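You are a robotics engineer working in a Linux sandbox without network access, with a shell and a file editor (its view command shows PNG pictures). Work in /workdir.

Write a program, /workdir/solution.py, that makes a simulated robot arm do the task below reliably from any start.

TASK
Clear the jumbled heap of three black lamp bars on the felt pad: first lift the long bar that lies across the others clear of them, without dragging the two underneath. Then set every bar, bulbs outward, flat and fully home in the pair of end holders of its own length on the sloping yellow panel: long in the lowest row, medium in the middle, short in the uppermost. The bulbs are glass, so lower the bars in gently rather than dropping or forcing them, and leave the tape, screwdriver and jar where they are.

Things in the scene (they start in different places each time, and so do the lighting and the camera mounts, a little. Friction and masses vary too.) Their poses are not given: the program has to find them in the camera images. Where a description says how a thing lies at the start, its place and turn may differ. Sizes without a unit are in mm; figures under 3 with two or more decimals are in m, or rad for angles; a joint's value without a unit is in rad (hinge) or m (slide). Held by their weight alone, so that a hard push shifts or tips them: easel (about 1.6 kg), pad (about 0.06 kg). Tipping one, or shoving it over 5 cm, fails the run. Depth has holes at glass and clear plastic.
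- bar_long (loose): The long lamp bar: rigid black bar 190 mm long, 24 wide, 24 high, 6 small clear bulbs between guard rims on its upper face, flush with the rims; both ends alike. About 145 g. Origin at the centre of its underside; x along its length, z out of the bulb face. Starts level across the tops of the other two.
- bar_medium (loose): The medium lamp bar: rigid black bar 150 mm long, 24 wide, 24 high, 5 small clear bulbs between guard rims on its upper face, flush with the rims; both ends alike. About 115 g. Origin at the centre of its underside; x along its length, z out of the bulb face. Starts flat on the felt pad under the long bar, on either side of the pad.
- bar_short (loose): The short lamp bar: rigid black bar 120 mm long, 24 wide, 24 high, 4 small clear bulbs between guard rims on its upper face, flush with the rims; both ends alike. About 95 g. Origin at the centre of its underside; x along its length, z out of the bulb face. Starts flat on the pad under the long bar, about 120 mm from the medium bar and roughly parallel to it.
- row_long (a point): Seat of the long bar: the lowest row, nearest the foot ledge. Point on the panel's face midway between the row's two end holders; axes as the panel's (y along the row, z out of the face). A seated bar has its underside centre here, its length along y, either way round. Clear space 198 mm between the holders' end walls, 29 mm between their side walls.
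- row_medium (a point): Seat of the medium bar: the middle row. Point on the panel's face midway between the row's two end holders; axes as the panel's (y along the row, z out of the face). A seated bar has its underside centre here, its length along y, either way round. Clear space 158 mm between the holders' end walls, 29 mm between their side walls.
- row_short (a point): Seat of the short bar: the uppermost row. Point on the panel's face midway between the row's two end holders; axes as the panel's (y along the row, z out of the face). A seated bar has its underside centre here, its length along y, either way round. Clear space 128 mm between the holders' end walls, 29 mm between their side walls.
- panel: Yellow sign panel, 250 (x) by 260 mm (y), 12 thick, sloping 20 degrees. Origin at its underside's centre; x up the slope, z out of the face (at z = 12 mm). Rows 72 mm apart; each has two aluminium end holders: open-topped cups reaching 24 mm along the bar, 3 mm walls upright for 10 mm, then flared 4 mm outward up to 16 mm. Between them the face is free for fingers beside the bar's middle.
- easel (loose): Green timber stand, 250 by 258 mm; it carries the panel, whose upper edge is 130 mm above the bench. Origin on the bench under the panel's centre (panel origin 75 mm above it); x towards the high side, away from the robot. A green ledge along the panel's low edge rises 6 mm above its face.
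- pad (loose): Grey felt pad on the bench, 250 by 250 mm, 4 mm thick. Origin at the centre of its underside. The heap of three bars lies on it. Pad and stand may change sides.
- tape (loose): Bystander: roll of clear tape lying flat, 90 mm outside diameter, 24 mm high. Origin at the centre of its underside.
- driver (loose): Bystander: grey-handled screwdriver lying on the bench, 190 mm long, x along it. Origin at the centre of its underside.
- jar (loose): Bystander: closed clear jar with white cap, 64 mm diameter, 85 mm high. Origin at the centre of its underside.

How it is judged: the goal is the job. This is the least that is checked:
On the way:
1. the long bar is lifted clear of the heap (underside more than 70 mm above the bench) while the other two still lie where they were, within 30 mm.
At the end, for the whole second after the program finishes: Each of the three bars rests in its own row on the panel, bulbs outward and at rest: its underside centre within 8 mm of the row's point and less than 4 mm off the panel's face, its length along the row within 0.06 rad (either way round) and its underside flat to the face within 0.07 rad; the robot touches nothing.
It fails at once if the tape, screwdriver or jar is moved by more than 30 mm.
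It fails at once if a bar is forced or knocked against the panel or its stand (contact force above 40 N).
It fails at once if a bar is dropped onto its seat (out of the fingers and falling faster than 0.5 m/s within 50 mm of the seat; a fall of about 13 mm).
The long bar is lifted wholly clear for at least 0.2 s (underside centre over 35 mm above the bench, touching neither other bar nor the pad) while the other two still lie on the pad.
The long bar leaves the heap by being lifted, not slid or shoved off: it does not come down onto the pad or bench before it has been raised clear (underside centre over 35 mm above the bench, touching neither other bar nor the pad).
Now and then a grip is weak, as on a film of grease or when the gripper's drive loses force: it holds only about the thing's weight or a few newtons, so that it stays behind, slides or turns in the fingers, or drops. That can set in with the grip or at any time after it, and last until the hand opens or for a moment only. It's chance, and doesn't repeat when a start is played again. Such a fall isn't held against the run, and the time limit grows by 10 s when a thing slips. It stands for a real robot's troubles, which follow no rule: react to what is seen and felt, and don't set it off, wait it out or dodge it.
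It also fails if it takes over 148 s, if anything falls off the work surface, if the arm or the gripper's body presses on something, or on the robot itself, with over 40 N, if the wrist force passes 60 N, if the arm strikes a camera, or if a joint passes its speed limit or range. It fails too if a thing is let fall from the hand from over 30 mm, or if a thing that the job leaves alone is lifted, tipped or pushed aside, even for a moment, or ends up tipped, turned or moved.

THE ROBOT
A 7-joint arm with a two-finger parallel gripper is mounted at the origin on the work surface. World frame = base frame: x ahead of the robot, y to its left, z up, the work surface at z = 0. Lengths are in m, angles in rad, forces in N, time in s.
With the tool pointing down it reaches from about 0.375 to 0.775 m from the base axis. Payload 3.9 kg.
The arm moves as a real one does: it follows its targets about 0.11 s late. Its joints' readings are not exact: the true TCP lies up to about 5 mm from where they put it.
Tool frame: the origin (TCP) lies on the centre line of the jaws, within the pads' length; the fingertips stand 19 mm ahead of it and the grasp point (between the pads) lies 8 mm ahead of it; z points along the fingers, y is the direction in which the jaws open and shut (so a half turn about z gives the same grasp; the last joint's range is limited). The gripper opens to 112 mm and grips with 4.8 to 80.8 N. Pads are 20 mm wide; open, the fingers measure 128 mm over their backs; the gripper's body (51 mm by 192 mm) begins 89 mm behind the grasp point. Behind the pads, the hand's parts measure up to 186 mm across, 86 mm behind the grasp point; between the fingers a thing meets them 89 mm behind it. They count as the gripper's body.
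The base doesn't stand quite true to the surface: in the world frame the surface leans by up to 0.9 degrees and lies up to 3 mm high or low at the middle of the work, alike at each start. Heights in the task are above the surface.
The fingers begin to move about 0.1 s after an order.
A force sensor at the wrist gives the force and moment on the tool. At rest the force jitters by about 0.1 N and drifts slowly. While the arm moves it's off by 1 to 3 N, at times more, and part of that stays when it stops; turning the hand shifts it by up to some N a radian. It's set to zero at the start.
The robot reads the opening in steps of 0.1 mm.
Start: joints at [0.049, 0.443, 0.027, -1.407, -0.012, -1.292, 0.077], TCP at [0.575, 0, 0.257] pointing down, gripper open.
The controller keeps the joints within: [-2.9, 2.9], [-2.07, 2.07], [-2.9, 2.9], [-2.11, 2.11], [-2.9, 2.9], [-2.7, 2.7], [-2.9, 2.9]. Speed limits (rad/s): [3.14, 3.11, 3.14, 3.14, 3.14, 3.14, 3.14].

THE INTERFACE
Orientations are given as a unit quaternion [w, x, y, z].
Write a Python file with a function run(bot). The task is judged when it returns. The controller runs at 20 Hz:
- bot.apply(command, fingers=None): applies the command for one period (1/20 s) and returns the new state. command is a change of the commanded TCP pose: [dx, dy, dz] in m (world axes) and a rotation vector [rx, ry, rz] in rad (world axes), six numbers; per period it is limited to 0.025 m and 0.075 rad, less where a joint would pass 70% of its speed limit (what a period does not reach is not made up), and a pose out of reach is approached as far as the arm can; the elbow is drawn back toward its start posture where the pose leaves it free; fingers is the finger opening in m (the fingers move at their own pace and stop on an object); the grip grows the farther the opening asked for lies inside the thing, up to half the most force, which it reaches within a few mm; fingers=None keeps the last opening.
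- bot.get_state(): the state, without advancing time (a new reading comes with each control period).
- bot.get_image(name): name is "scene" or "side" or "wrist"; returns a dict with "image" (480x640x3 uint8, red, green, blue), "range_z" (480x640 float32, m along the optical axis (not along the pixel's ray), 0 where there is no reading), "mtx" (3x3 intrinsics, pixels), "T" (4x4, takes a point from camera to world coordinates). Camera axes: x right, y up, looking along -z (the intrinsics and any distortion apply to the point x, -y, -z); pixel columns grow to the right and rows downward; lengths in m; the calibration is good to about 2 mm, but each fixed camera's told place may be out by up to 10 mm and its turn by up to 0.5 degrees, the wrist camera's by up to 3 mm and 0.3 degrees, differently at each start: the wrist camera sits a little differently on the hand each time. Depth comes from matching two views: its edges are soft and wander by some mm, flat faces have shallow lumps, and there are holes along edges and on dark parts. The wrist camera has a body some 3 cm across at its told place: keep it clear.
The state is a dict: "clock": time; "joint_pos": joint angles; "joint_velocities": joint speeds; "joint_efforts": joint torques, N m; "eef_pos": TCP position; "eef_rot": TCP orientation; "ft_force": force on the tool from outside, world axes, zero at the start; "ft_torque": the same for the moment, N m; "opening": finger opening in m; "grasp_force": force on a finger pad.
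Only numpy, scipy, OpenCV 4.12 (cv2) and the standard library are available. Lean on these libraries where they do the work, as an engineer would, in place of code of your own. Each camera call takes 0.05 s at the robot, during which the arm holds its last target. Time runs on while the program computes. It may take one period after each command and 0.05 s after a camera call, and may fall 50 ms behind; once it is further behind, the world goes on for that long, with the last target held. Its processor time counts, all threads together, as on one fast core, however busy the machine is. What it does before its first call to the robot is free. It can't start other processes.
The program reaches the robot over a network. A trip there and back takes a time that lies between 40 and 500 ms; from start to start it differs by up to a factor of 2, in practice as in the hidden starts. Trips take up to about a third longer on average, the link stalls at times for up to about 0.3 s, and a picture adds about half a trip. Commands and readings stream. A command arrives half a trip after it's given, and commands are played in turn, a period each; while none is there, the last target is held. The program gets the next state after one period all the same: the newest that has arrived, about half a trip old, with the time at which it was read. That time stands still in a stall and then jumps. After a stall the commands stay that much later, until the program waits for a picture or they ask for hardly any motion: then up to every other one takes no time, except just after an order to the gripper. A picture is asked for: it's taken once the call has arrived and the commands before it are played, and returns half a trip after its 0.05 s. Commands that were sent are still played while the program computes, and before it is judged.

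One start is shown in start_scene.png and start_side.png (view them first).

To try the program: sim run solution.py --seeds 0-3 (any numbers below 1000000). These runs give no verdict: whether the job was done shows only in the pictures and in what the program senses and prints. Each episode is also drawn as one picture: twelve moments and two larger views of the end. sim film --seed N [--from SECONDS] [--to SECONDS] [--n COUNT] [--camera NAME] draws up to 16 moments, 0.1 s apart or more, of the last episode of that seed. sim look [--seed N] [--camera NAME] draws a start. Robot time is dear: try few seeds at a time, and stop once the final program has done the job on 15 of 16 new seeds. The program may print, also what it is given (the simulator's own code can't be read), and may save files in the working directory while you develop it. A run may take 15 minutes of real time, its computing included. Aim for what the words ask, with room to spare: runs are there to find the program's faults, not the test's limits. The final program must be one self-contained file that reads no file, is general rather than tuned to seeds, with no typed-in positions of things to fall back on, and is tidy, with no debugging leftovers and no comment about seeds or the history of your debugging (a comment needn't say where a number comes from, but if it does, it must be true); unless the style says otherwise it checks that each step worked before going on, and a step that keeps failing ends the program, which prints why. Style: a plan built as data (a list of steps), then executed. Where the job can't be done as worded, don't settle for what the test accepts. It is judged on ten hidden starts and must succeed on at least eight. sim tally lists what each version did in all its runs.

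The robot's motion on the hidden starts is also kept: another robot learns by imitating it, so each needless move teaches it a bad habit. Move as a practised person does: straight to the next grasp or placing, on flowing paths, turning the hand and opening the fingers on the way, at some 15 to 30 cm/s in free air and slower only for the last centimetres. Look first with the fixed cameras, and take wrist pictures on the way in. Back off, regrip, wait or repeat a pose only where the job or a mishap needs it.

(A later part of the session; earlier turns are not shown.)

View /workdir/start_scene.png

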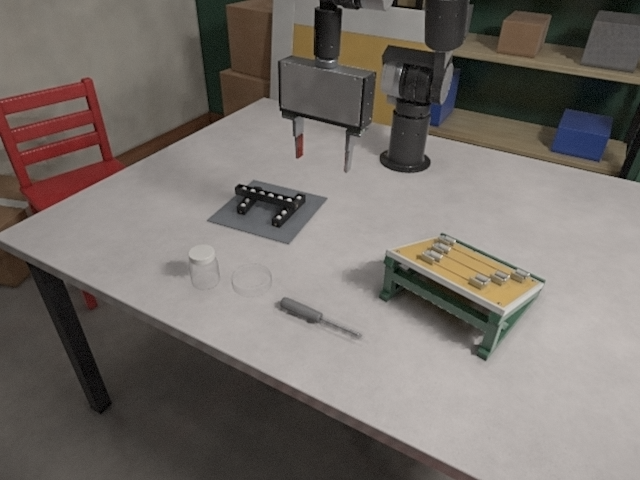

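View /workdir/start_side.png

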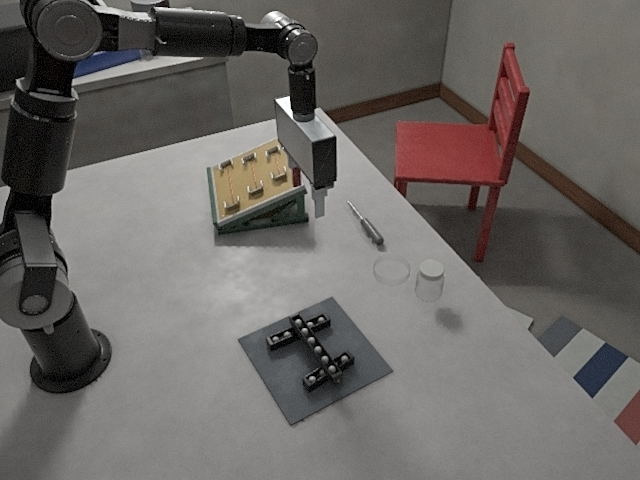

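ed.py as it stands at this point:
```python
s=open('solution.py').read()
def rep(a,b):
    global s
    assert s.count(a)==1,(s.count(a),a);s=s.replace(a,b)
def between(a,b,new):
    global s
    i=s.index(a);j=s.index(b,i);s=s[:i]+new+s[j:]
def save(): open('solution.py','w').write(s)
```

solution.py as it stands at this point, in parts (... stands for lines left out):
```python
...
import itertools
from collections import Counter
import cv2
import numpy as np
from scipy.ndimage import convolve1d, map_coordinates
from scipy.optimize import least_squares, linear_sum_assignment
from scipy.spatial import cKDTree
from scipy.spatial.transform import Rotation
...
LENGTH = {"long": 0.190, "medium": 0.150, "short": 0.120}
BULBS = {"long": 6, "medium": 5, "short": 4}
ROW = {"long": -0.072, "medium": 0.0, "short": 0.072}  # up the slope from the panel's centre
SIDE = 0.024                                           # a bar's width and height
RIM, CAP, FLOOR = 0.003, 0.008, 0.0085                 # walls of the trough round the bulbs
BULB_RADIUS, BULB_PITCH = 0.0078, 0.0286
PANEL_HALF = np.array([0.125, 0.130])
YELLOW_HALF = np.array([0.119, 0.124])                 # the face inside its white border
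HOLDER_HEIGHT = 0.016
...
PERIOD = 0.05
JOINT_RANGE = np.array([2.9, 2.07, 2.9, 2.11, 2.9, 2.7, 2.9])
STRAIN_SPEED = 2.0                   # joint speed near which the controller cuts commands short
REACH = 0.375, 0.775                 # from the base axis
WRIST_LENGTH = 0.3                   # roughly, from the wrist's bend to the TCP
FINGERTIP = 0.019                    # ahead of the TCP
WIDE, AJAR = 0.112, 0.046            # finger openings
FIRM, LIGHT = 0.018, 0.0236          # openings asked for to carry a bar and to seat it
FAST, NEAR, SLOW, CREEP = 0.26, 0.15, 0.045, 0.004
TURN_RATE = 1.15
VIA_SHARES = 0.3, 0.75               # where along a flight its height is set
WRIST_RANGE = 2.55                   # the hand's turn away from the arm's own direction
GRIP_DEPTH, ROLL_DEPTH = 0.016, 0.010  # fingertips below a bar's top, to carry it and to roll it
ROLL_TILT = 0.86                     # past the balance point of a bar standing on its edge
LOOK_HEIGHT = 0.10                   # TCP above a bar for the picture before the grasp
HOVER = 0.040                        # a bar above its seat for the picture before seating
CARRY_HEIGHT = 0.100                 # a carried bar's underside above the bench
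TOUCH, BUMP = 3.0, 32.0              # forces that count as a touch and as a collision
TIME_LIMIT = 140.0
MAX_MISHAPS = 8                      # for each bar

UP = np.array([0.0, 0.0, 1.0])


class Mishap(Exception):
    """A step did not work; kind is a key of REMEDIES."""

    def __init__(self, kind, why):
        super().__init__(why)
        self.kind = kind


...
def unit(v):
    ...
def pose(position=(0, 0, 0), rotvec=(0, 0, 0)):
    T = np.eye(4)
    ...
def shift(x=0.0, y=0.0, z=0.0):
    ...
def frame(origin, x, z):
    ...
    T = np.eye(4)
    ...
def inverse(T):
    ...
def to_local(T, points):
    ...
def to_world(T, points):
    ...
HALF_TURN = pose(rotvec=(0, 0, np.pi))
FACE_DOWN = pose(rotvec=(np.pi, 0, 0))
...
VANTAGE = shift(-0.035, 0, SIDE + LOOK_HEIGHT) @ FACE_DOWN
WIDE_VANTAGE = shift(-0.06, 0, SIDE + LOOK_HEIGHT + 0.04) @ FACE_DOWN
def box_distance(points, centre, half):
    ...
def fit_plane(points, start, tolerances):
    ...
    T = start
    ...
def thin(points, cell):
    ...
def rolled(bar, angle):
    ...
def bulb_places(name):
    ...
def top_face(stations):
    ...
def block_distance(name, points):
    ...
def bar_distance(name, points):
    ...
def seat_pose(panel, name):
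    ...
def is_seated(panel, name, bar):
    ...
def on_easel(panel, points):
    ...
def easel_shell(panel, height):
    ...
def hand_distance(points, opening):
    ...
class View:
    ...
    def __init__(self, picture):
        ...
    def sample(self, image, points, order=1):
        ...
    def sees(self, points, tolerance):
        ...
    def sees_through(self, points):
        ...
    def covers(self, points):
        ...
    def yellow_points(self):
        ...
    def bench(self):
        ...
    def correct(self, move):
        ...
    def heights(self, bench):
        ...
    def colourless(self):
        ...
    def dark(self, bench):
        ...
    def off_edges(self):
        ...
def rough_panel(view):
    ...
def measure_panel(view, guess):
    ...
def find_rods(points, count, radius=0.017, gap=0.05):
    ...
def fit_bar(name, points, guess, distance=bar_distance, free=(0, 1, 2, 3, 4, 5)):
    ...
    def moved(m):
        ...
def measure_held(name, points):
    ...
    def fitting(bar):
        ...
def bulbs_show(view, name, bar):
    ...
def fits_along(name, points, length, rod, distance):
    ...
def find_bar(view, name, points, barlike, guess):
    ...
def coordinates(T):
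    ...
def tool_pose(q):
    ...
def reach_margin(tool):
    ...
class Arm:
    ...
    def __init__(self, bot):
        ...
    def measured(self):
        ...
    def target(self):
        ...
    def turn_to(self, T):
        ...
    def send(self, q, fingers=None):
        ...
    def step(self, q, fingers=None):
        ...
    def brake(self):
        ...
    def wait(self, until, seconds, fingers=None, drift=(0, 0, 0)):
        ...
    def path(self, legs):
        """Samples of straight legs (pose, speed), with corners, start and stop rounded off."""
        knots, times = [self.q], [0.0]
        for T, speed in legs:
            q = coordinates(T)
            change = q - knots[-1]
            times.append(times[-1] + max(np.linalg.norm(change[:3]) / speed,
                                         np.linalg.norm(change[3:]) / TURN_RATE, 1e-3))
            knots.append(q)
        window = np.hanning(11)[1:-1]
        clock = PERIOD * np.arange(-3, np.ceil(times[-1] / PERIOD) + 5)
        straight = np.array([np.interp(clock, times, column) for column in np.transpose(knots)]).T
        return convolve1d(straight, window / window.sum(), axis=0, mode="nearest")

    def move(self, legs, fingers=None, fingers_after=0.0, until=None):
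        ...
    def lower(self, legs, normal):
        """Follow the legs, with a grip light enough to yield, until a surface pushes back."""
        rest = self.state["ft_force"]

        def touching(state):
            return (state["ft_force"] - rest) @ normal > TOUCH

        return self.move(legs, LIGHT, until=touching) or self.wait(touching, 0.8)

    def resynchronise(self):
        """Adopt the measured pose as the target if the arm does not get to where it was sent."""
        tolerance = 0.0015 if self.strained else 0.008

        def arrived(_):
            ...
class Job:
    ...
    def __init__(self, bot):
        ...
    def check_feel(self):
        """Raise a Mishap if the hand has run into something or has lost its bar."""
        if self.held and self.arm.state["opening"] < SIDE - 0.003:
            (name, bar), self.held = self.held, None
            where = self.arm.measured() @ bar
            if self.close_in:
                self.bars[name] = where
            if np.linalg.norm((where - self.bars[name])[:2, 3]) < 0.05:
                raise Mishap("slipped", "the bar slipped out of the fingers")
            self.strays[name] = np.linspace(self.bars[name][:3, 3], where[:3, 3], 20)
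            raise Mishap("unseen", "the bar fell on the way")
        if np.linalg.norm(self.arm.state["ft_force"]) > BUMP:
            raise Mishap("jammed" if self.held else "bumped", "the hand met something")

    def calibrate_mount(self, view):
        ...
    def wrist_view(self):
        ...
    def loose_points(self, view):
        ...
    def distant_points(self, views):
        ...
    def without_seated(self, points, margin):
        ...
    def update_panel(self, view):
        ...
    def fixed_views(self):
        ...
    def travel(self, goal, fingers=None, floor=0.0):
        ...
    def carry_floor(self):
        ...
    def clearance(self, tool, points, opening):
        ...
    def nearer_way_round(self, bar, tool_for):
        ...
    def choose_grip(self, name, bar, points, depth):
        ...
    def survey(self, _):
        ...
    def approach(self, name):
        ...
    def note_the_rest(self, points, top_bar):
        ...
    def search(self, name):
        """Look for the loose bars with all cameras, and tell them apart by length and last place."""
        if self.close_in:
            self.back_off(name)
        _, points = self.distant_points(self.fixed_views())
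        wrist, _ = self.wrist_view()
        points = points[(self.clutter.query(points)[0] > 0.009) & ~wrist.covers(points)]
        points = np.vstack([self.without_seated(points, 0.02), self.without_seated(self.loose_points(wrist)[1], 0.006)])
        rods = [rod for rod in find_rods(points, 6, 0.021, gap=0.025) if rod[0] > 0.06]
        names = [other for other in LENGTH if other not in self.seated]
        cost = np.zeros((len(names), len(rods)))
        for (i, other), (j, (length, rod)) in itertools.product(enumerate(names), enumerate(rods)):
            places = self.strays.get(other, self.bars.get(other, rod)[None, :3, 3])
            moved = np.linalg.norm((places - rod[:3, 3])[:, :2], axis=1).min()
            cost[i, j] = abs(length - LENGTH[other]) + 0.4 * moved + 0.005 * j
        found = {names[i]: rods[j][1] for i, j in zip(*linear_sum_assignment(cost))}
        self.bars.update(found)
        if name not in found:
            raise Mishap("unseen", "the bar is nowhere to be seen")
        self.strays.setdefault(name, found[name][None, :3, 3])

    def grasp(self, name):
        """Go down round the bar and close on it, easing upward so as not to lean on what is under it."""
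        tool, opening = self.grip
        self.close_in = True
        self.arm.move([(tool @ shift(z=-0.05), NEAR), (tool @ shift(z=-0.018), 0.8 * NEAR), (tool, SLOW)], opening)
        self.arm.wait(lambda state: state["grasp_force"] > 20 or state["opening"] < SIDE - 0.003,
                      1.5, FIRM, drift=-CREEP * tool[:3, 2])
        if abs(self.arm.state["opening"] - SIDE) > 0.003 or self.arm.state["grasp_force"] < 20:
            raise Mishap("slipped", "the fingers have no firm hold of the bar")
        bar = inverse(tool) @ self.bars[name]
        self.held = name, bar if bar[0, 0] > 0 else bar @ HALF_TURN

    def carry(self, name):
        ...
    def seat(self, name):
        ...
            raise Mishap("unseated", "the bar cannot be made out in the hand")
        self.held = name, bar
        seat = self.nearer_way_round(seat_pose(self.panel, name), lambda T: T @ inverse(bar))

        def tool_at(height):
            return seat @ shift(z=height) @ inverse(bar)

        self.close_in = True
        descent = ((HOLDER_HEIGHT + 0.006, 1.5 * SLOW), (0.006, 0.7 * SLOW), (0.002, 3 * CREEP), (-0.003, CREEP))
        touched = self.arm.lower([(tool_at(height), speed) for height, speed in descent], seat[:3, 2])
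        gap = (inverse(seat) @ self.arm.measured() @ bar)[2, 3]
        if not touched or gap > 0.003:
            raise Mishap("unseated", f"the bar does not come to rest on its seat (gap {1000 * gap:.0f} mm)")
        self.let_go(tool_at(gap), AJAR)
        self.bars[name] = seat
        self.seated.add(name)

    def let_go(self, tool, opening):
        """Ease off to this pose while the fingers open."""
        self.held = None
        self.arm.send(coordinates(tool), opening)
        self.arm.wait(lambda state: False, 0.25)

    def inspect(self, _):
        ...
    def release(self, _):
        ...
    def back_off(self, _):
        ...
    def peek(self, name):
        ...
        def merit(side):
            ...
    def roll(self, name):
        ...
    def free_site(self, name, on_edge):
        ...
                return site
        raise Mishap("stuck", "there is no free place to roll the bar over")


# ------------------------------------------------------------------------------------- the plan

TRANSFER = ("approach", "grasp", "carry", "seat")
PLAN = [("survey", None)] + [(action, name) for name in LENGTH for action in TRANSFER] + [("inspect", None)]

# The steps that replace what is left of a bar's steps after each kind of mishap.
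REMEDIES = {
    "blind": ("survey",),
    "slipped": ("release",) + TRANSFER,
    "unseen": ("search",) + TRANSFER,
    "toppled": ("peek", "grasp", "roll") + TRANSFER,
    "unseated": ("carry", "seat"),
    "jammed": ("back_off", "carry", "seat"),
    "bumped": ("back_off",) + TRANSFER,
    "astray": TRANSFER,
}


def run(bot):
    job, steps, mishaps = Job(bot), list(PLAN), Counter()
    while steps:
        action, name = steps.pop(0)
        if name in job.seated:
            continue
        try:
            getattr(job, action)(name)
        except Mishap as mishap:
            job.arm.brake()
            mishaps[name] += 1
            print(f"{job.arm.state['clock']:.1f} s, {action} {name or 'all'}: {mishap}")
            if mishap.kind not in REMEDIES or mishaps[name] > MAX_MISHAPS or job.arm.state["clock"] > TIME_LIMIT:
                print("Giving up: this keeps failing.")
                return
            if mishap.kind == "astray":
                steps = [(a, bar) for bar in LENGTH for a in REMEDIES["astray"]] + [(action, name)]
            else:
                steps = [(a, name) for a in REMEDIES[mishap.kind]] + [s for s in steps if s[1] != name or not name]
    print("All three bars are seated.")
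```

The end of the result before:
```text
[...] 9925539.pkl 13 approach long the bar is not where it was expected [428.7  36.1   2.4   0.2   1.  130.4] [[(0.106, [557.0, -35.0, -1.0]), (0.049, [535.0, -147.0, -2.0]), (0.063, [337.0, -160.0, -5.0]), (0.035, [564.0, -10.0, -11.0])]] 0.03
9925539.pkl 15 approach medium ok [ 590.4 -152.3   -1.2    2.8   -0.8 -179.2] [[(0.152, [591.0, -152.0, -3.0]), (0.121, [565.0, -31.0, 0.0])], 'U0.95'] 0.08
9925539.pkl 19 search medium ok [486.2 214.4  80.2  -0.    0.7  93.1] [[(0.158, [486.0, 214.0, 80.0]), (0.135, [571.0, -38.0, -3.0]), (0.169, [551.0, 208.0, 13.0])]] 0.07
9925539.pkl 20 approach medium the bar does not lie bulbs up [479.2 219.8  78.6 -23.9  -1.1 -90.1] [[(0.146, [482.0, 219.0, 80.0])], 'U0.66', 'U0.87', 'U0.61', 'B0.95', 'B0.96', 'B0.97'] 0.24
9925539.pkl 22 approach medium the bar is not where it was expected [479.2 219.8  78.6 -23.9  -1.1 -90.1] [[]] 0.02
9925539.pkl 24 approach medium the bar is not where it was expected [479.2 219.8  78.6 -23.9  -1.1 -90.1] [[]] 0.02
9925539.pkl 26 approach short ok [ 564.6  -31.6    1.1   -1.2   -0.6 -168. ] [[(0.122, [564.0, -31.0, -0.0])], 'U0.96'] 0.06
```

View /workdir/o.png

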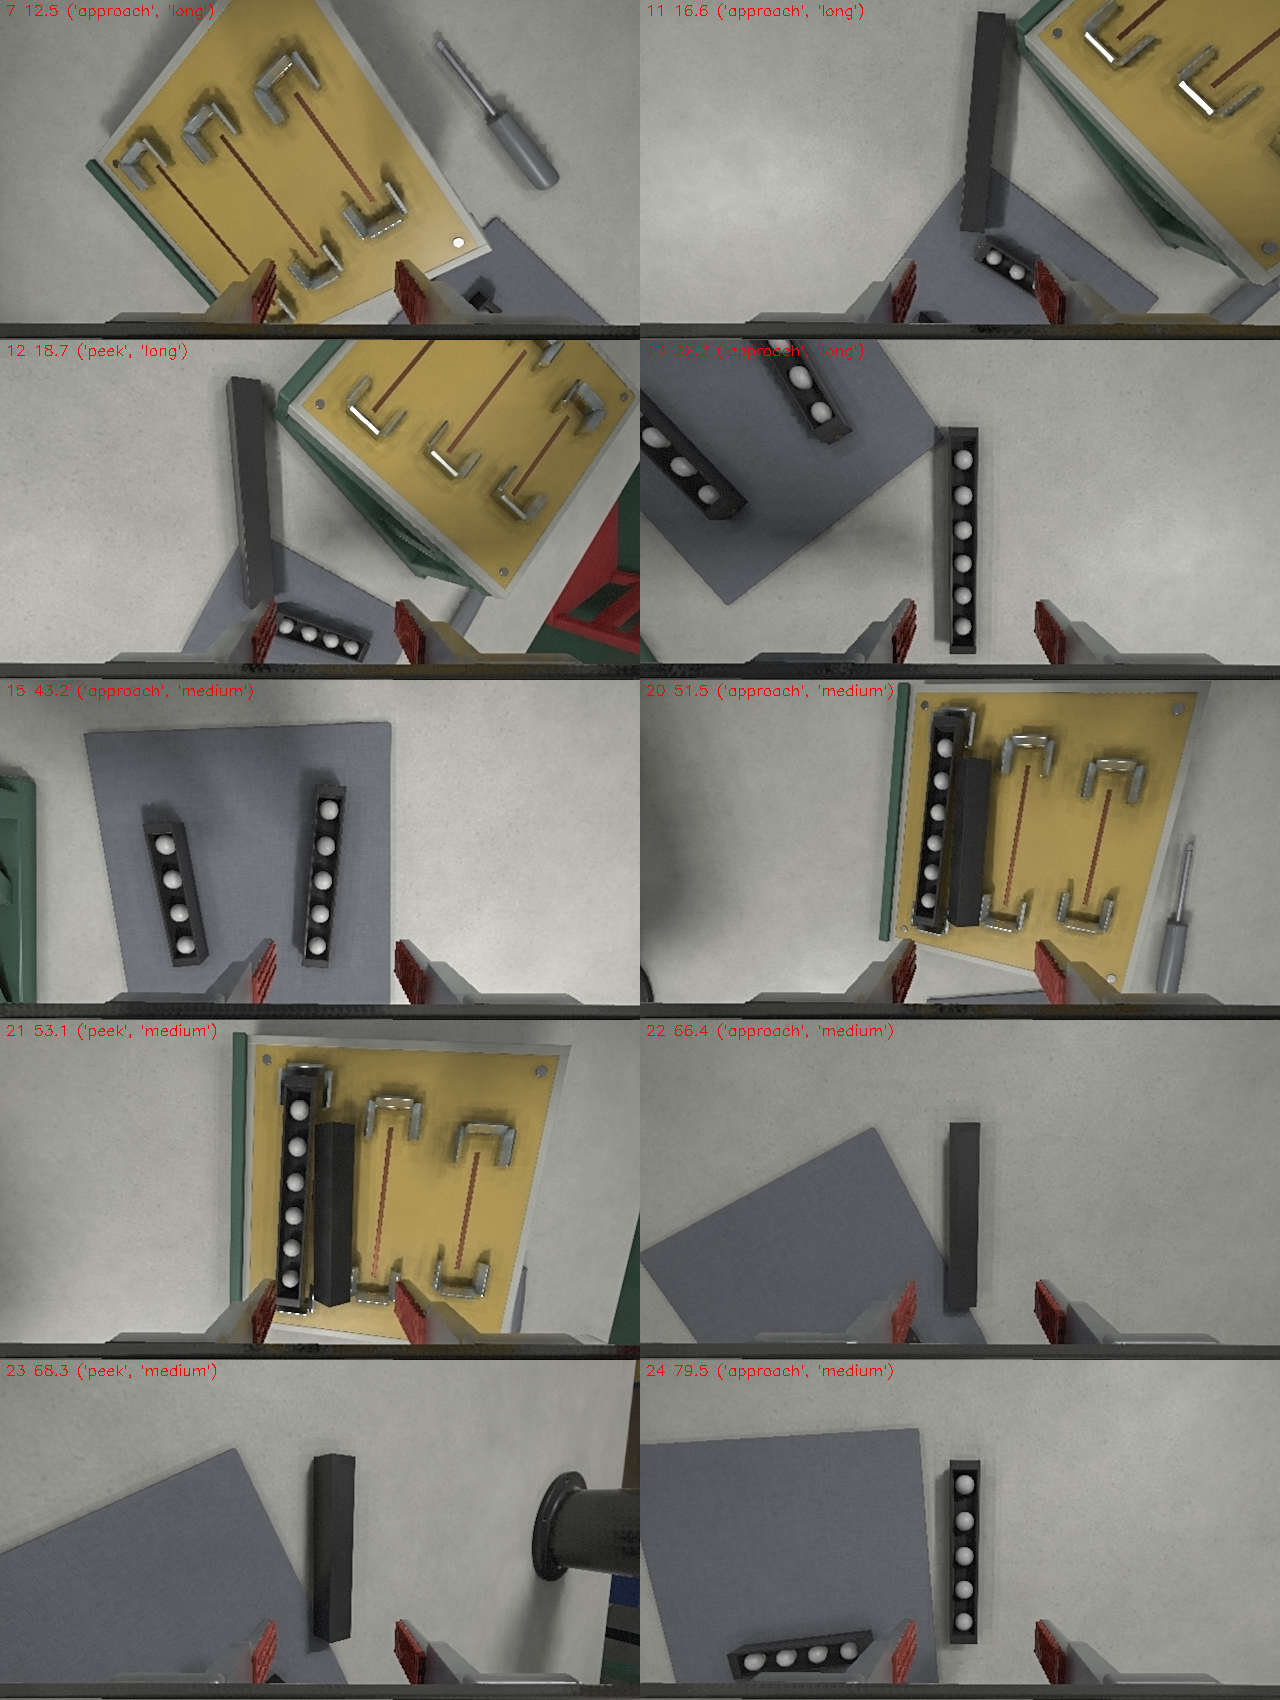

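```bash
cd /workdir; python3 - <<'E'
from ed import *
rep('''        points = points[(self.clutter.query(points)[0] > 0.009) & ~wrist.covers(points)]
''','''        points = points[(self.clutter.query(points)[0] > 0.009) & ~wrist.covers(points)
                        & ~on_easel(self.panel @ shift(z=0.006), points)]
''')
rep("0.4 * moved + 0.005 * j","0.4 * moved + 0.008 * j")
rep('''            times.append(times[-1] + max(np.linalg.norm(change[:3]) / speed,
                                         np.linalg.norm(change[3:]) / TURN_RATE, 1e-3))
''','''            swing = np.arctan2(q[1], q[0]) - np.arctan2(knots[-1][1], knots[-1][0])
            times.append(times[-1] + max(np.linalg.norm(change[:3]) / speed, np.linalg.norm(change[3:]) / TURN_RATE,
                                         abs(change[5] - swing) / WRIST_RATE, 1e-3))
''')
rep("TURN_RATE = 1.15\n","TURN_RATE, WRIST_RATE = 1.15, 1.5    # the hand's turning in the world, and against the arm's swing\n")
rep("return self.move(legs, LIGHT, until=touching)","return self.move(legs, LIGHT, 0.25, touching)")
between("        if self.held and self.arm.state","            if np.linalg.norm((where",'''        opening, grip = self.arm.state["opening"], self.arm.state["grasp_force"]
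        if self.held and (opening < SIDE - 0.003 or (opening < LIGHT + 0.00015 and grip < 2)):
            (name, bar), self.held = self.held, None
            where = self.arm.measured() @ bar
''')
between("        self.close_in = True\n        descent = ((HOLDER","    def let_go",'''        self.bars[name], self.close_in = seat, True
        descent = ((HOLDER_HEIGHT + 0.006, 1.5 * SLOW), (0.006, 0.7 * SLOW), (0.002, 3 * CREEP), (-0.003, CREEP))
        if not self.arm.lower([(tool_at(height), speed) for height, speed in descent], seat[:3, 2]):
            raise Mishap("slipped", "the grip gave way before the seat was felt")
        gap = (inverse(seat) @ self.arm.measured() @ bar)[2, 3]
        if gap > 0.003:
            raise Mishap("unseated", f"the bar touches {1000 * gap:.0f} mm above its seat")
        self.let_go(tool_at(gap), AJAR)
        self.seated.add(name)

''')
i=s.index("# The steps that replace") if False else None
import ed
ed.s=ed.s[:ed.s.index("# The steps that replace")]+'''# The steps that replace what is left of a bar's steps after each kind of mishap.
REMEDIES = {
    "slipped": ("release",) + TRANSFER,
    "unseen": ("search",) + TRANSFER,
    "toppled": ("peek", "grasp", "roll") + TRANSFER,
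    "unseated": ("carry", "seat"),
    "jammed": ("back_off", "carry", "seat"),
    "bumped": ("back_off",) + TRANSFER,
}


def replan(failed, kind, steps):
    """The steps to go on with after a mishap; None if there is no remedy."""
    _, name = failed
    if name is None:
        return (TRANSFERS if kind == "astray" else []) + [failed] + steps
    if kind in REMEDIES:
        return [(action, name) for action in REMEDIES[kind]] + [step for step in steps if step[1] != name]
    return None


def run(bot):
    job, steps, mishaps = Job(bot), list(PLAN), Counter()
    while steps:
        action, name = step = steps.pop(0)
        if name in job.seated:
            continue
        try:
            getattr(job, action)(name)
        except Mishap as mishap:
            job.arm.brake()
            mishaps[name] += 1
            clock = job.arm.state["clock"]
            print(f"{clock:.1f} s, {action} {name or 'scene'}: {mishap}")
            steps = replan(step, mishap.kind, steps)
            if steps is None or mishaps[name] > MAX_MISHAPS or clock > TIME_LIMIT:
                print(f"Giving up at '{action}', with no remedy, tries or time left: {mishap}")
                return
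    print("All three bars are seated.")
'''
rep('''PLAN = [("survey", None)] + [(action, name) for name in LENGTH for action in TRANSFER] + [("inspect", None)]''','''TRANSFERS = [(action, name) for name in LENGTH for action in TRANSFER]
PLAN = [("survey", None)] + TRANSFERS + [("inspect", None)]''')
rep('''kind is a key of REMEDIES."""''','''its kind selects the remedy."""''')
save()
E
rm data/run_97* data/run_96*; cat solution.py tail.py > dev.py; sim run dev.py --seeds 11-16 | grep -v 'picture'
```

```bash
cd /workdir; sed -n '/^# --* motion/,$p' solution.py
```

```text
seed 11: ran (41.83 s, 0.37 s of it while the program computed)
  peaks (forces smoothed over 0.04 s; joint_speed as a share of its limit): {'wrist_N': 18.45, 'joint_speed': 0.39}
  printed:
            held [-0.0, 0.3, 27.6, 180.0, 0.4, 0.0]
       13.0 seat long F 17.9 grip med 13
            held [1.2, 0.6, 25.4, 180.0, -0.0, 0.0]
       25.5 seat medium F 19.0 grip med 14
            held [-0.2, 0.7, 27.4, 180.0, 0.1, 0.0]
       38.6 seat short F 11.5 grip med 35
            seat offset long [-1.4, 0.1, -0.2, -1.3, -0.0, 0.3]
            seat offset medium [-0.2, -1.1, -0.3, -2.0, -0.1, -0.1]
            seat offset short [0.2, -0.3, -0.2, -4.8, -0.2, -0.2]
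    All three bars are seated.
    data/run_17756.pkl
seed 12: ran (35.73 s, 0.41 s of it while the program computed)
  peaks (forces smoothed over 0.04 s; joint_speed as a share of its limit): {'wrist_N': 14.97, 'joint_speed': 0.47}
  printed:
            held [1.0, 0.2, 27.3, 180.0, -0.2, 0.0]
       11.3 seat long F 15.7 grip med 13
            held [0.7, 0.3, 25.6, 180.0, 0.4, 0.0]
       21.5 seat medium F 15.4 grip med 14
            held [1.0, 0.3, 27.5, 180.0, 0.5, 0.0]
       32.5 seat short F 15.3 grip med 13
            seat offset long [0.2, 0.3, -0.5, 0.1, -0.2, -0.1]
            seat offset medium [1.3, 2.7, -0.4, -2.5, -0.2, -0.1]
            seat offset short [0.1, 2.2, -0.3, -3.4, 0.0, -0.2]
    All three bars are seated.
    data/run_12683.pkl
seed 13: ran (43.22 s, 0.47 s of it while the program computed)
  peaks (forces smoothed over 0.04 s; joint_speed as a share of its limit): {'wrist_N': 18.53, 'joint_speed': 0.5}
  printed:
            held [1.1, 0.3, 27.0, 180.0, 0.1, 0.0]
       13.8 seat long F 17.1 grip med 13
            held [-0.2, 0.2, 25.6, 180.0, 0.4, 0.0]
       26.1 seat medium F 18.1 grip med 13
       35.7 carry short F 20.4 grip min 40
            held [-0.5, 0.4, 26.6, 180.0, 0.4, 0.0]
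       39.4 seat short F 11.4 grip med 13
            seat offset long [0.6, -0.6, -0.3, -0.9, 0.0, 0.1]
            seat offset medium [0.1, -0.9, -0.3, -2.8, 0.0, -0.1]
            seat offset short [0.2, -0.3, -0.1, 1.7, 0.1, -0.0]
    All three bars are seated.
    data/run_14191.pkl
seed 14: ran (40.91 s, 0.39 s of it while the program computed)
  peaks (forces smoothed over 0.04 s; joint_speed as a share of its limit): {'wrist_N': 18.04, 'joint_speed': 0.55}
  printed:
            held [0.7, 0.2, 27.0, 180.0, -0.1, 0.0]
       11.2 seat long F 11.5 grip med 40
    11.4 s, seat long: the bar touches 12 mm above its seat
            held [0.7, 0.2, 30.1, 180.0, -0.0, 0.0]
       15.9 seat long F 16.2 grip med 13
            held [0.6, 0.1, 25.6, 180.0, 0.1, 0.0]
       26.6 seat medium F 18.2 grip med 14
            held [-0.7, 0.2, 27.3, 180.0, 0.4, 0.0]
       37.6 seat short F 18.0 grip med 14
            seat offset long [-2.1, 0.6, -0.2, -1.2, -0.0, 0.1]
            seat offset medium [-0.1, -0.6, -0.3, -2.4, 0.1, -0.1]
            seat offset short [-0.3, -0.8, -0.2, -2.5, 0.1, 0.1]
    All three bars are seated.
    data/run_17009.pkl
seed 15: ran (40.09 s, 0.31 s of it while the program computed)
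  peaks (forces smoothed over 0.04 s; joint_speed as a share of its limit): {'wrist_N': 17.18, 'joint_speed': 0.53}
  printed:
            held [-0.1, 0.3, 27.8, 180.0, -0.1, 0.0]
       12.8 seat long F 16.5 grip med 13
            held [1.9, 0.1, 26.4, 180.0, 0.3, 0.0]
       24.5 seat medium F 16.6 grip med 13
            held [1.9, 0.4, 24.8, 180.0, 0.3, 0.0]
       36.8 seat short F 18.0 grip med 14
            seat offset long [-2.4, 0.8, -0.6, -0.9, 0.2, -0.2]
            seat offset medium [-1.5, 0.7, -0.3, -3.7, 0.3, -0.1]
            seat offset short [-0.4, -0.9, -0.3, -2.3, 0.1, 0.6]
    All three bars are seated.
    data/run_36784.pkl
seed 16: ran (40.12 s, 0.47 s of it while the program computed)
  peaks (forces smoothed over 0.04 s; joint_speed as a share of its limit): {'wrist_N': 17.3, 'joint_speed': 0.44}
  printed:
            held [0.7, 0.5, 27.4, 180.0, -0.0, 0.0]
       11.8 seat long F 15.1 grip med 13
            held [-0.8, 0.3, 27.7, 180.0, -0.3, 0.0]
       22.3 seat medium F 17.8 grip med 13
            held [-0.2, 0.1, 27.7, 180.0, -0.4, 0.0]
       32.1 seat short F 3.3 grip med 40
    32.3 s, seat short: the bar touches 9 mm above its seat
            held [-0.7, 0.1, 27.8, 180.0, -1.5, 0.0]
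       36.9 seat short F 13.8 grip med 13
            seat offset long [0.1, 1.0, -0.3, -0.8, 0.0, -0.4]
            seat offset medium [0.3, -0.8, -0.3, -3.0, 0.0, 0.0]
            seat offset short [-0.2, -0.2, -0.3, 4.0, -0.1, -0.4]
    All three bars are seated.
    data/run_35199.pkl
6 run
```

```text
# --------------------------------------------------------------------------------------- motion

def coordinates(T):
    """A tool pose as position, tilt from the vertical (two numbers) and turn about its own axis."""
    back = -T[:3, 2]
    axis = np.cross(UP, back)
    tilt = axis / np.sinc(np.arccos(np.clip(back[2], -1, 1)) / np.pi)
    upright = pose(rotvec=-tilt) @ T
    bearing = np.arctan2(T[1, 3], T[0, 3])
    turn = (np.arctan2(upright[1, 0], upright[0, 0]) - bearing + np.pi) % (2 * np.pi) - np.pi
    return np.r_[T[:3, 3], tilt[:2], bearing + turn]


def tool_pose(q):
    return pose(q[:3], (q[3], q[4], 0)) @ pose(rotvec=(0, 0, q[5])) @ FACE_DOWN


def reach_margin(tool):
    """How far inside the arm's reach the wrist stays for this tool pose."""
    radius = np.linalg.norm((tool @ shift(z=-WRIST_LENGTH))[:2, 3])
    return min(radius - REACH[0], REACH[1] - radius)


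class Arm:
    """Streams smooth paths to the robot and keeps its newest state."""

    def __init__(self, bot):
        self.bot = bot
        self.state = bot.get_state()
        self.q = coordinates(self.measured())
        self.stride = np.zeros(6)
        self.strained = False  # a joint has met a limit, so a part of some command may be lost
        self.watch = None      # called after every period; it may raise Mishap

    def measured(self):
        return pose(self.state["eef_pos"], Rotation.from_quat(np.roll(self.state["eef_rot"], -1)).as_rotvec())

    def target(self):
        return tool_pose(self.q)

    def turn_to(self, T):
        """How far the hand has to turn to reach this pose; infinite beyond the last joint's range."""
        turn = coordinates(T)[5]
        return abs(turn - self.q[5]) if abs(turn - np.arctan2(T[1, 3], T[0, 3])) < WRIST_RANGE else np.inf

    def send(self, q, fingers=None):
        turn = Rotation.from_matrix(tool_pose(q)[:3, :3] @ self.target()[:3, :3].T).as_rotvec()
        self.state = self.bot.apply(np.r_[q[:3] - self.q[:3], turn], fingers)
        self.stride, self.q = q - self.q, q
        self.strained |= bool((np.abs(self.state["joint_velocities"]) > STRAIN_SPEED).any()
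                              or (np.abs(self.state["joint_pos"]) > JOINT_RANGE - 0.02).any())

    def step(self, q, fingers=None):
        self.send(q, fingers)
        if self.watch:
            self.watch()

    def brake(self):
        for share in (0.8, 0.7, 0.5, 0.0):
            self.send(self.q + share * self.stride)

    def wait(self, until, seconds, fingers=None, drift=(0, 0, 0)):
        """Stay, or drift slowly, until a condition on the state is met; False if it is not met in time."""
        for _ in range(round(seconds / PERIOD)):
            self.step(self.q + PERIOD * np.r_[drift, 0, 0, 0], fingers)
            if until(self.state):
                return True
        return False

    def path(self, legs):
        """Samples of straight legs (pose, speed), with corners, start and stop rounded off."""
        knots, times = [self.q], [0.0]
        for T, speed in legs:
            q = coordinates(T)
            change = q - knots[-1]
            swing = np.arctan2(q[1], q[0]) - np.arctan2(knots[-1][1], knots[-1][0])
            times.append(times[-1] + max(np.linalg.norm(change[:3]) / speed, np.linalg.norm(change[3:]) / TURN_RATE,
                                         abs(change[5] - swing) / WRIST_RATE, 1e-3))
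            knots.append(q)
        window = np.hanning(11)[1:-1]
        clock = PERIOD * np.arange(-3, np.ceil(times[-1] / PERIOD) + 5)
        straight = np.array([np.interp(clock, times, column) for column in np.transpose(knots)]).T
        return convolve1d(straight, window / window.sum(), axis=0, mode="nearest")

    def move(self, legs, fingers=None, fingers_after=0.0, until=None):
        """Follow the legs, ordering the fingers on the way. True if the condition stopped it."""
        for i, q in enumerate(self.path(legs)):
            self.step(q, fingers if i * PERIOD >= fingers_after else None)
            if until and until(self.state):
                return True
        return False

    def lower(self, legs, normal):
        """Follow the legs, with a grip light enough to yield, until a surface pushes back."""
        rest = self.state["ft_force"]

        def touching(state):
            return (state["ft_force"] - rest) @ normal > TOUCH

        return self.move(legs, LIGHT, 0.25, touching) or self.wait(touching, 0.8)

    def resynchronise(self):
        """Adopt the measured pose as the target if the arm does not get to where it was sent."""
        tolerance = 0.0015 if self.strained else 0.008

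        def arrived(_):
            error = coordinates(self.measured()) - self.q
            return np.linalg.norm(error[:3]) < tolerance and np.linalg.norm(error[3:]) < 6 * tolerance

        self.state = self.bot.get_state()
        if not arrived(self.state) and not self.wait(arrived, 0.6):
            self.q = coordinates(self.measured())
        self.strained = False


# -------------------------------------------------------------------------------------- the job

class Job:
    """What is known of the scene, and the steps that a plan can name."""

    def __init__(self, bot):
        self.bot, self.arm = bot, Arm(bot)
        self.arm.watch = self.check_feel
        self.mount = None      # the wrist camera's told pose in the tool frame
        self.mount_error = 0.0  # how far it truly sits from there, along the jaws' travel
        self.bench = self.panel = None
        self.clutter = None    # what the fixed cameras saw at the start, apart from the heap
        self.bars = {}         # where each bar last lay
        self.strays = {}       # for each bar that has gone missing, the places it is likely to be near
        self.seated = set()
        self.grip = None       # tool pose for the next grasp, and the opening to come in with
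        self.bulb_side = None  # which way a toppled bar's bulbs face
        self.held = None       # the bar in the hand: its name and its pose in the tool frame
        self.close_in = False  # the fingers are among things and must leave along their own axis

    # ---- senses

    def check_feel(self):
        """Raise a Mishap if the hand has run into something or has lost its bar."""
        opening, grip = self.arm.state["opening"], self.arm.state["grasp_force"]
        if self.held and (opening < SIDE - 0.003 or (opening < LIGHT + 0.00015 and grip < 2)):
            (name, bar), self.held = self.held, None
            where = self.arm.measured() @ bar
            if np.linalg.norm((where - self.bars[name])[:2, 3]) < 0.05:
                raise Mishap("slipped", "the bar slipped out of the fingers")
            self.strays[name] = np.linspace(self.bars[name][:3, 3], where[:3, 3], 20)
            raise Mishap("unseen", "the bar fell on the way")
        if np.linalg.norm(self.arm.state["ft_force"]) > BUMP:
            raise Mishap("jammed" if self.held else "bumped", "the hand met something")

    def calibrate_mount(self, view):
        """Place the wrist camera on the resting hand, by the open pads that it sees."""
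        tool = self.arm.measured()
        self.mount = inverse(tool) @ view.T
        x, y, z = to_local(tool, view.points[(view.depth > 0.1) & (view.depth < 0.21)]).T
        pads = (np.abs(x) < 0.006) & (z > -0.03) & (z < 0.005) & (np.abs(np.abs(y) - WIDE / 2) < 0.006)
        left, right = y[pads & (y > 0)], y[pads & (y < 0)]
        if min(len(left), len(right)) > 50:
            self.mount_error = -(np.median(left) + np.median(right)) / 2

    def wrist_view(self):
        """A wrist picture without the hand in it, and the tool's pose when it was taken."""
        view = View(self.bot.get_image("wrist"))
        self.arm.resynchronise()
        if self.mount is None:
            self.calibrate_mount(view)
        tool = view.T @ inverse(self.mount)
        view.correct(self.mount_error * tool[:3, 1])
        x, y, z = cv2.split(cv2.transform(view.points, inverse(tool)[:3]))
        finger = (np.abs(x) < 0.016) & (np.abs(y) > self.arm.state["opening"] / 2 - 0.002) & (z < FINGERTIP + 0.004)
        hand = (view.depth > 0) & (finger | (z < -0.045))
        view.valid &= cv2.dilate(hand.astype(np.uint8), np.ones((9, 9), np.uint8)) == 0
        return view, tool

    def loose_points(self, view):
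        """The points of a wrist view that stand on the bench or the easel, and those that may be a bar's."""
        raised = view.valid & (view.heights(self.bench) > 0.009)
        points, barlike = view.points[raised], (view.colourless() & view.off_edges())[raised]
        loose = ~on_easel(self.panel, points)
        return points[loose], points[loose & barlike]

    def distant_points(self, views):
        """The raised points of the fixed views, levelled to the wrist's bench, and the dark ones of them."""
        clouds, darks = [np.empty((0, 3))], [np.empty(0, bool)]
        for view in views:
            bench = view.bench()
            if bench is not None:
                raised = view.valid & (view.heights(bench) > 0.013)
                clouds.append(to_world(self.bench, to_local(bench, view.points[raised])))
                darks.append(view.dark(bench)[raised])
        points, dark = np.vstack(clouds), np.concatenate(darks)
        apart = hand_distance(to_local(self.arm.measured(), points), self.arm.state["opening"]) > 0.02
        return points[apart], points[apart & dark]

    def without_seated(self, points, margin):
        for name in self.seated:
            points = points[block_distance(name, to_local(seat_pose(self.panel, name), points)) > margin]
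        return points

    def update_panel(self, view):
        """Measure the panel afresh; False if too little of it shows."""
        panel = measure_panel(view, self.panel)
        if panel is not None:
            self.panel = panel
        return panel is not None

    def fixed_views(self):
        return [View(picture) for picture in [self.bot.get_image(name) for name in ("scene", "side")]]

    # ---- ways

    def travel(self, goal, fingers=None, floor=0.0):
        """Fly to a tool pose in one sweep: out along the fingers, then over whatever is in the way."""
        legs, start = [], self.arm.target()
        if self.close_in:
            start = start @ shift(z=-0.055)
            legs.append((start, NEAR))
        a, b = coordinates(start), coordinates(goal)
        shell = easel_shell(self.panel, SIDE)
        for rise in np.arange(0.0, 0.16, 0.015):
            vias = [a + share * (b - a) for share in VIA_SHARES]
            for share, via in zip(VIA_SHARES, vias):
                via[3:5] = a[3:5] * (1 - share) ** 3 + b[3:5] * share ** 3
                via[2] = max(via[2], floor) + rise
                if np.linalg.norm(via[:2]) < np.mean(REACH):
                    via[:2] += unit(via[:2]) * np.clip(-reach_margin(tool_pose(via)), 0, 0.05)
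            if all(self.clearance(tool_pose(p + share * (q - p)), shell, fingers or WIDE) > 0.010
                   for p, q in zip([a] + vias, vias + [b]) for share in (0.25, 0.5, 0.75)):
                break
        else:
            vias = [np.r_[q[:2], max(a[2], b[2], self.panel[2, 3] + 0.13), q[3:]] for q in (a, b)]
        for p, q in zip([a] + vias, vias + [b]):
            cramped = min(reach_margin(tool_pose(p)), reach_margin(tool_pose(q))) < -0.02
            legs.append((tool_pose(q), NEAR if cramped else FAST))
        after, self.close_in = (0.6 if self.close_in and not self.held else 0.0), False
        self.arm.move(legs, fingers, after)

    def carry_floor(self):
        return to_world(self.bench, np.r_[self.arm.q[:2], CARRY_HEIGHT + self.held[1][2, 3]])[2]

    def clearance(self, tool, points, opening):
        local = to_local(tool, points)
        if not self.held:
            return hand_distance(local, opening).min()
        name, bar = self.held
        return min(hand_distance(local, SIDE).min(), block_distance(name, to_local(bar, local)).min())

    def nearer_way_round(self, bar, tool_for):
        """Of a bar pose and its half turn, the one whose tool pose needs less turning of the hand."""
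        return min((bar, bar @ HALF_TURN), key=lambda T: self.arm.turn_to(tool_for(T)))

    def choose_grip(self, name, bar, points, depth):
        """The grasp across a bar, as near its middle and as square to it as its surroundings allow."""
        if bar[2, 2] > np.cos(0.09):
            top = bar @ shift(z=SIDE)
            bar = frame(top[:3, 3], bar[:3, 0], self.bench[:3, 2]) @ shift(z=-SIDE)
        tips = shift(z=SIDE - depth) @ FACE_DOWN
        bar = self.nearer_way_round(bar, lambda T: T @ tips)
        local = to_local(bar, points)
        others = points[(block_distance(name, local) > 0.004) & (np.linalg.norm(local, axis=1) < 0.2)]
        others = np.vstack([thin(others, 0.004), easel_shell(self.panel, -0.002)])
        best = -np.inf, None
        for roll, pitch, along, opening in itertools.product(
                (0, 0.25, -0.25), (0, 0.35, -0.35), (0, 0.012, -0.012, 0.024, -0.024), (AJAR, 0.036)):
            lean = pose((0, 0, -0.01 * abs(pitch)), (roll, pitch, 0))
            tool = bar @ shift(x=along) @ tips @ shift(z=-0.006) @ lean @ shift(z=0.006 - FINGERTIP)
            room = min(hand_distance(to_local(tool, others), opening).min(), reach_margin(tool) + 0.01)
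            if room > best[0] + 0.001:
                best = room, (tool, opening)
            if best[0] > 0.004:
                break
        if best[0] < 0.0005:
            raise Mishap("unseen", "there is no room for the fingers beside the bar")
        return best[1]

    # ---- steps

    def survey(self, _):
        """Find the bench, the panel and the long bar from where the arm starts."""
        views = self.fixed_views()
        wrist, _ = self.wrist_view()
        self.bench = wrist.bench()
        misfit, rough = min((rough_panel(view) for view in views), key=lambda found: found[0])
        if self.bench is None or misfit > 0.08:
            raise Mishap("blind", "the bench or the yellow panel is not in sight")
        self.panel = rough
        self.update_panel(wrist)
        points, dark = self.distant_points(views)
        height = to_local(self.bench, dark)[:, 2]
        apart = np.abs(to_local(self.panel, dark)[:, :2]).max(axis=1) > 0.18
        rods = find_rods(dark[apart & (height > 0.034) & (height < 0.07)], 2, 0.022)
        if not rods or max(length for length, _ in rods) < 0.12:
            raise Mishap("blind", "the long bar is not in sight")
        self.bars["long"] = max(rods, key=lambda rod: rod[0])[1]
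        self.clutter = cKDTree(thin(points[np.linalg.norm(points - self.bars["long"][:3, 3], axis=1) > 0.16], 0.004))

    def approach(self, name):
        """Come in over a bar, measure it with the wrist camera and choose the grasp."""
        if name not in self.bars:
            raise Mishap("unseen", "the bar was hidden in the heap")
        guess = self.bars[name]
        vantage = WIDE_VANTAGE if name in self.strays else VANTAGE
        goal = self.nearer_way_round(frame(guess[:3, 3], guess[:3, 0], UP), lambda T: T @ vantage) @ vantage
        opening = WIDE if len(self.bars) < len(LENGTH) else 0.07
        while self.clearance(goal, easel_shell(self.panel, SIDE), opening) < 0.02:
            goal = shift(z=0.015) @ goal
        self.travel(goal, opening)
        view, _ = self.wrist_view()
        points, barlike = self.loose_points(view)
        barlike = self.without_seated(barlike[np.linalg.norm(barlike - guess[:3, 3], axis=1) < 0.22], 0.004)
        bar, upright = find_bar(view, name, points, barlike, guess)
        if bar is None:
            raise Mishap("unseen", "the bar is not where it was expected")
        self.bars[name] = bar
        self.strays.pop(name, None)
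        self.note_the_rest(barlike[block_distance(name, to_local(bar, barlike)) > 0.004], bar)
        if upright and is_seated(self.panel, name, bar):
            self.seated.add(name)
            return
        self.grip = self.choose_grip(name, bar, points, GRIP_DEPTH if upright else ROLL_DEPTH)
        if not upright:
            raise Mishap("toppled", "the bar does not lie bulbs up")

    def note_the_rest(self, points, top_bar):
        """Note where the bars under the top one lie; the longer rod is the longer bar."""
        unknown = [name for name in LENGTH if name not in self.bars]
        if unknown:
            rods = find_rods(points[np.linalg.norm(points - top_bar[:3, 3], axis=1) < 0.16], len(unknown))
            for name, (_, rod) in zip(unknown, sorted(rods, key=lambda rod: -rod[0])):
                self.bars[name] = rod

    def search(self, name):
        """Look for the loose bars with all cameras, and tell them apart by length and last place."""
        if self.close_in:
            self.back_off(name)
        _, points = self.distant_points(self.fixed_views())
        wrist, _ = self.wrist_view()
        points = points[(self.clutter.query(points)[0] > 0.009) & ~wrist.covers(points)
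                        & ~on_easel(self.panel @ shift(z=0.006), points)]
        points = np.vstack([self.without_seated(points, 0.02), self.without_seated(self.loose_points(wrist)[1], 0.006)])
        rods = [rod for rod in find_rods(points, 6, 0.021, gap=0.025) if rod[0] > 0.06]
        names = [other for other in LENGTH if other not in self.seated]
        cost = np.zeros((len(names), len(rods)))
        for (i, other), (j, (length, rod)) in itertools.product(enumerate(names), enumerate(rods)):
            places = self.strays.get(other, self.bars.get(other, rod)[None, :3, 3])
            moved = np.linalg.norm((places - rod[:3, 3])[:, :2], axis=1).min()
            cost[i, j] = abs(length - LENGTH[other]) + 0.4 * moved + 0.008 * j
        found = {names[i]: rods[j][1] for i, j in zip(*linear_sum_assignment(cost))}
        self.bars.update(found)
        if name not in found:
            raise Mishap("unseen", "the bar is nowhere to be seen")
        self.strays.setdefault(name, found[name][None, :3, 3])

    def grasp(self, name):
        """Go down round the bar and close on it, easing upward so as not to lean on what is under it."""
        tool, opening = self.grip
        self.close_in = True
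        self.arm.move([(tool @ shift(z=-0.05), NEAR), (tool @ shift(z=-0.018), 0.8 * NEAR), (tool, SLOW)], opening)
        self.arm.wait(lambda state: state["grasp_force"] > 20 or state["opening"] < SIDE - 0.003,
                      1.5, FIRM, drift=-CREEP * tool[:3, 2])
        if abs(self.arm.state["opening"] - SIDE) > 0.003 or self.arm.state["grasp_force"] < 20:
            raise Mishap("slipped", "the fingers have no firm hold of the bar")
        bar = inverse(tool) @ self.bars[name]
        self.held = name, bar if bar[0, 0] > 0 else bar @ HALF_TURN

    def carry(self, name):
        """Lift the bar straight off and bring it over its seat."""
        reach = shift(z=HOVER) @ inverse(self.held[1])
        seat = self.nearer_way_round(seat_pose(self.panel, name), lambda T: T @ reach)
        self.travel(seat @ reach, FIRM, self.carry_floor())

    def seat(self, name):
        """Measure bar and panel in one picture, lower the bar until it touches home, and let go."""
        view, tool = self.wrist_view()
        self.check_feel()
        if not self.update_panel(view):
            raise Mishap("unseated", "the panel's edges cannot be made out")
        points, _ = self.loose_points(view)
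        points = self.without_seated(points[to_local(self.panel, points)[:, 2] > 0.005], 0.005)
        local = to_local(tool, points)
        bar = measure_held(name, local[np.linalg.norm(local, axis=1) < LENGTH[name] / 2 + 0.06])
        if bar is None or not bulbs_show(view, name, tool @ bar):
            raise Mishap("unseated", "the bar cannot be made out in the hand")
        self.held = name, bar
        seat = self.nearer_way_round(seat_pose(self.panel, name), lambda T: T @ inverse(bar))

        def tool_at(height):
            return seat @ shift(z=height) @ inverse(bar)

        self.bars[name], self.close_in = seat, True
        descent = ((HOLDER_HEIGHT + 0.006, 1.5 * SLOW), (0.006, 0.7 * SLOW), (0.002, 3 * CREEP), (-0.003, CREEP))
        if not self.arm.lower([(tool_at(height), speed) for height, speed in descent], seat[:3, 2]):
            raise Mishap("slipped", "the grip gave way before the seat was felt")
        gap = (inverse(seat) @ self.arm.measured() @ bar)[2, 3]
        if gap > 0.003:
            raise Mishap("unseated", f"the bar touches {1000 * gap:.0f} mm above its seat")
        self.let_go(tool_at(gap), AJAR)
        self.seated.add(name)

    def let_go(self, tool, opening):
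        """Ease off to this pose while the fingers open."""
        self.held = None
        self.arm.send(coordinates(tool), opening)
        self.arm.wait(lambda state: False, 0.25)

    def inspect(self, _):
        """Draw back from the panel and see that every bar is home."""
        height = to_local(self.panel, self.arm.q[:3])[2]
        self.close_in = False
        self.arm.move([(self.arm.target() @ shift(z=min(height - SIDE - LOOK_HEIGHT, 0)), NEAR)])
        view, _ = self.wrist_view()
        self.update_panel(view)
        points, _ = self.loose_points(view)
        for name in LENGTH:
            bar, share = fit_bar(name, points, seat_pose(self.panel, name))
            if share < 0.6 or not is_seated(self.panel, name, bar) or not bulbs_show(view, name, bar):
                self.seated.discard(name)
        if len(self.seated) < len(LENGTH):
            raise Mishap("astray", "not home: " + ", ".join(set(LENGTH) - self.seated))

    # ---- steps for mishaps

    def release(self, _):
        """Open fingers that have no proper hold."""
        self.let_go(self.arm.target(), self.grip[1])

    def back_off(self, _):
        """Withdraw along the fingers, whatever the force that is still felt."""
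        for q in self.arm.path([(self.arm.target() @ shift(z=-0.05), NEAR)]):
            self.arm.send(q)
        self.close_in = False

    def peek(self, name):
        """Look at one flank of a toppled bar: the bulbs are either there or are taken to be opposite."""
        bar = self.nearer_way_round(self.bars[name], lambda T: T @ FACE_DOWN)
        shell = easel_shell(self.panel, SIDE)

        def merit(side):
            tool = rolled(bar, 0.65 * side) @ VANTAGE
            return min(self.clearance(tool, shell, WIDE), 0.06) + 0.1 * reach_margin(tool) - 0.03 * tool[2, 2]

        side = max((1, -1), key=merit)
        self.travel(rolled(bar, 0.65 * side) @ VANTAGE)
        flank = rolled(bar, side * np.pi / 2)
        self.bulb_side = flank[:3, 2] * (1 if bulbs_show(self.wrist_view()[0], name, flank) else -1)

    def roll(self, name):
        """Stand a toppled bar on its edge on free bench, tilted so that it settles bulbs up."""
        bar = self.held[1]
        side = np.sign((self.grip[0] @ bar)[:3, 1] @ self.bulb_side)
        on_edge = pose(rotvec=(side * ROLL_TILT, 0, 0)) @ shift(y=side * SIDE / 2) @ inverse(bar)
        site = self.free_site(name, on_edge)
        self.travel(site @ shift(z=0.03) @ on_edge, FIRM, self.carry_floor())
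        self.bars[name], self.close_in = site, True
        descent = ((0.012, SLOW), (0.007, 3 * CREEP), (-0.005, CREEP))
        self.arm.lower([(site @ shift(z=height) @ on_edge, speed) for height, speed in descent], site[:3, 2])
        self.let_go(shift(z=0.0005) @ self.arm.measured(), SIDE + 0.006)
        self.arm.move([(self.arm.target() @ shift(z=-0.02), SLOW)])

    def free_site(self, name, on_edge):
        """The nearest place on the bench with room for the bar and for the hand that leans over it."""
        things = [self.clutter.data[self.clutter.data[:, 2] < 0.12], easel_shell(self.panel, SIDE)]
        for other in set(self.bars) - self.seated - {name}:
            things.append(to_world(self.bars[other], np.linspace(-0.5, 0.5, 15)[:, None] * (LENGTH[other], 0, 0)
                                   + (0, 0, SIDE / 2)))
        things = thin(np.vstack(things), 0.012)
        sites = [self.bench @ pose(rotvec=(0, 0, bearing)) @ pose((radius, 0, 0), (0, 0, turn))
                 for radius in (0.44, 0.48, 0.52) for bearing in np.arange(-0.9, 0.91, 0.1)
                 for turn in np.arange(-1.6, 1.61, 0.4)]
        sites.sort(key=lambda T: np.linalg.norm(T[:3, 3] - self.arm.q[:3]) + 0.05 * self.arm.turn_to(T @ on_edge))
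        for site in sites:
            if reach_margin(site @ on_edge) > 0.08 and self.clearance(site @ on_edge, things, SIDE) > 0.045:
                return site
        raise Mishap("stuck", "there is no free place to roll the bar over")


# ------------------------------------------------------------------------------------- the plan

TRANSFER = ("approach", "grasp", "carry", "seat")
TRANSFERS = [(action, name) for name in LENGTH for action in TRANSFER]
PLAN = [("survey", None)] + TRANSFERS + [("inspect", None)]

# The steps that replace what is left of a bar's steps after each kind of mishap.
REMEDIES = {
    "slipped": ("release",) + TRANSFER,
    "unseen": ("search",) + TRANSFER,
    "toppled": ("peek", "grasp", "roll") + TRANSFER,
    "unseated": ("carry", "seat"),
    "jammed": ("back_off", "carry", "seat"),
    "bumped": ("back_off",) + TRANSFER,
}


def replan(failed, kind, steps):
    """The steps to go on with after a mishap; None if there is no remedy."""
    _, name = failed
    if name is None:
        return (TRANSFERS if kind == "astray" else []) + [failed] + steps
    if kind in REMEDIES:
        return [(action, name) for action in REMEDIES[kind]] + [step for step in steps if step[1] != name]
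    return None


def run(bot):
    job, steps, mishaps = Job(bot), list(PLAN), Counter()
    while steps:
        action, name = step = steps.pop(0)
        if name in job.seated:
            continue
        try:
            getattr(job, action)(name)
        except Mishap as mishap:
            job.arm.brake()
            mishaps[name] += 1
            clock = job.arm.state["clock"]
            print(f"{clock:.1f} s, {action} {name or 'scene'}: {mishap}")
            steps = replan(step, mishap.kind, steps)
            if steps is None or mishaps[name] > MAX_MISHAPS or clock > TIME_LIMIT:
                print(f"Giving up at '{action}', with no remedy, tries or time left: {mishap}")
                return
    print("All three bars are seated.")
```

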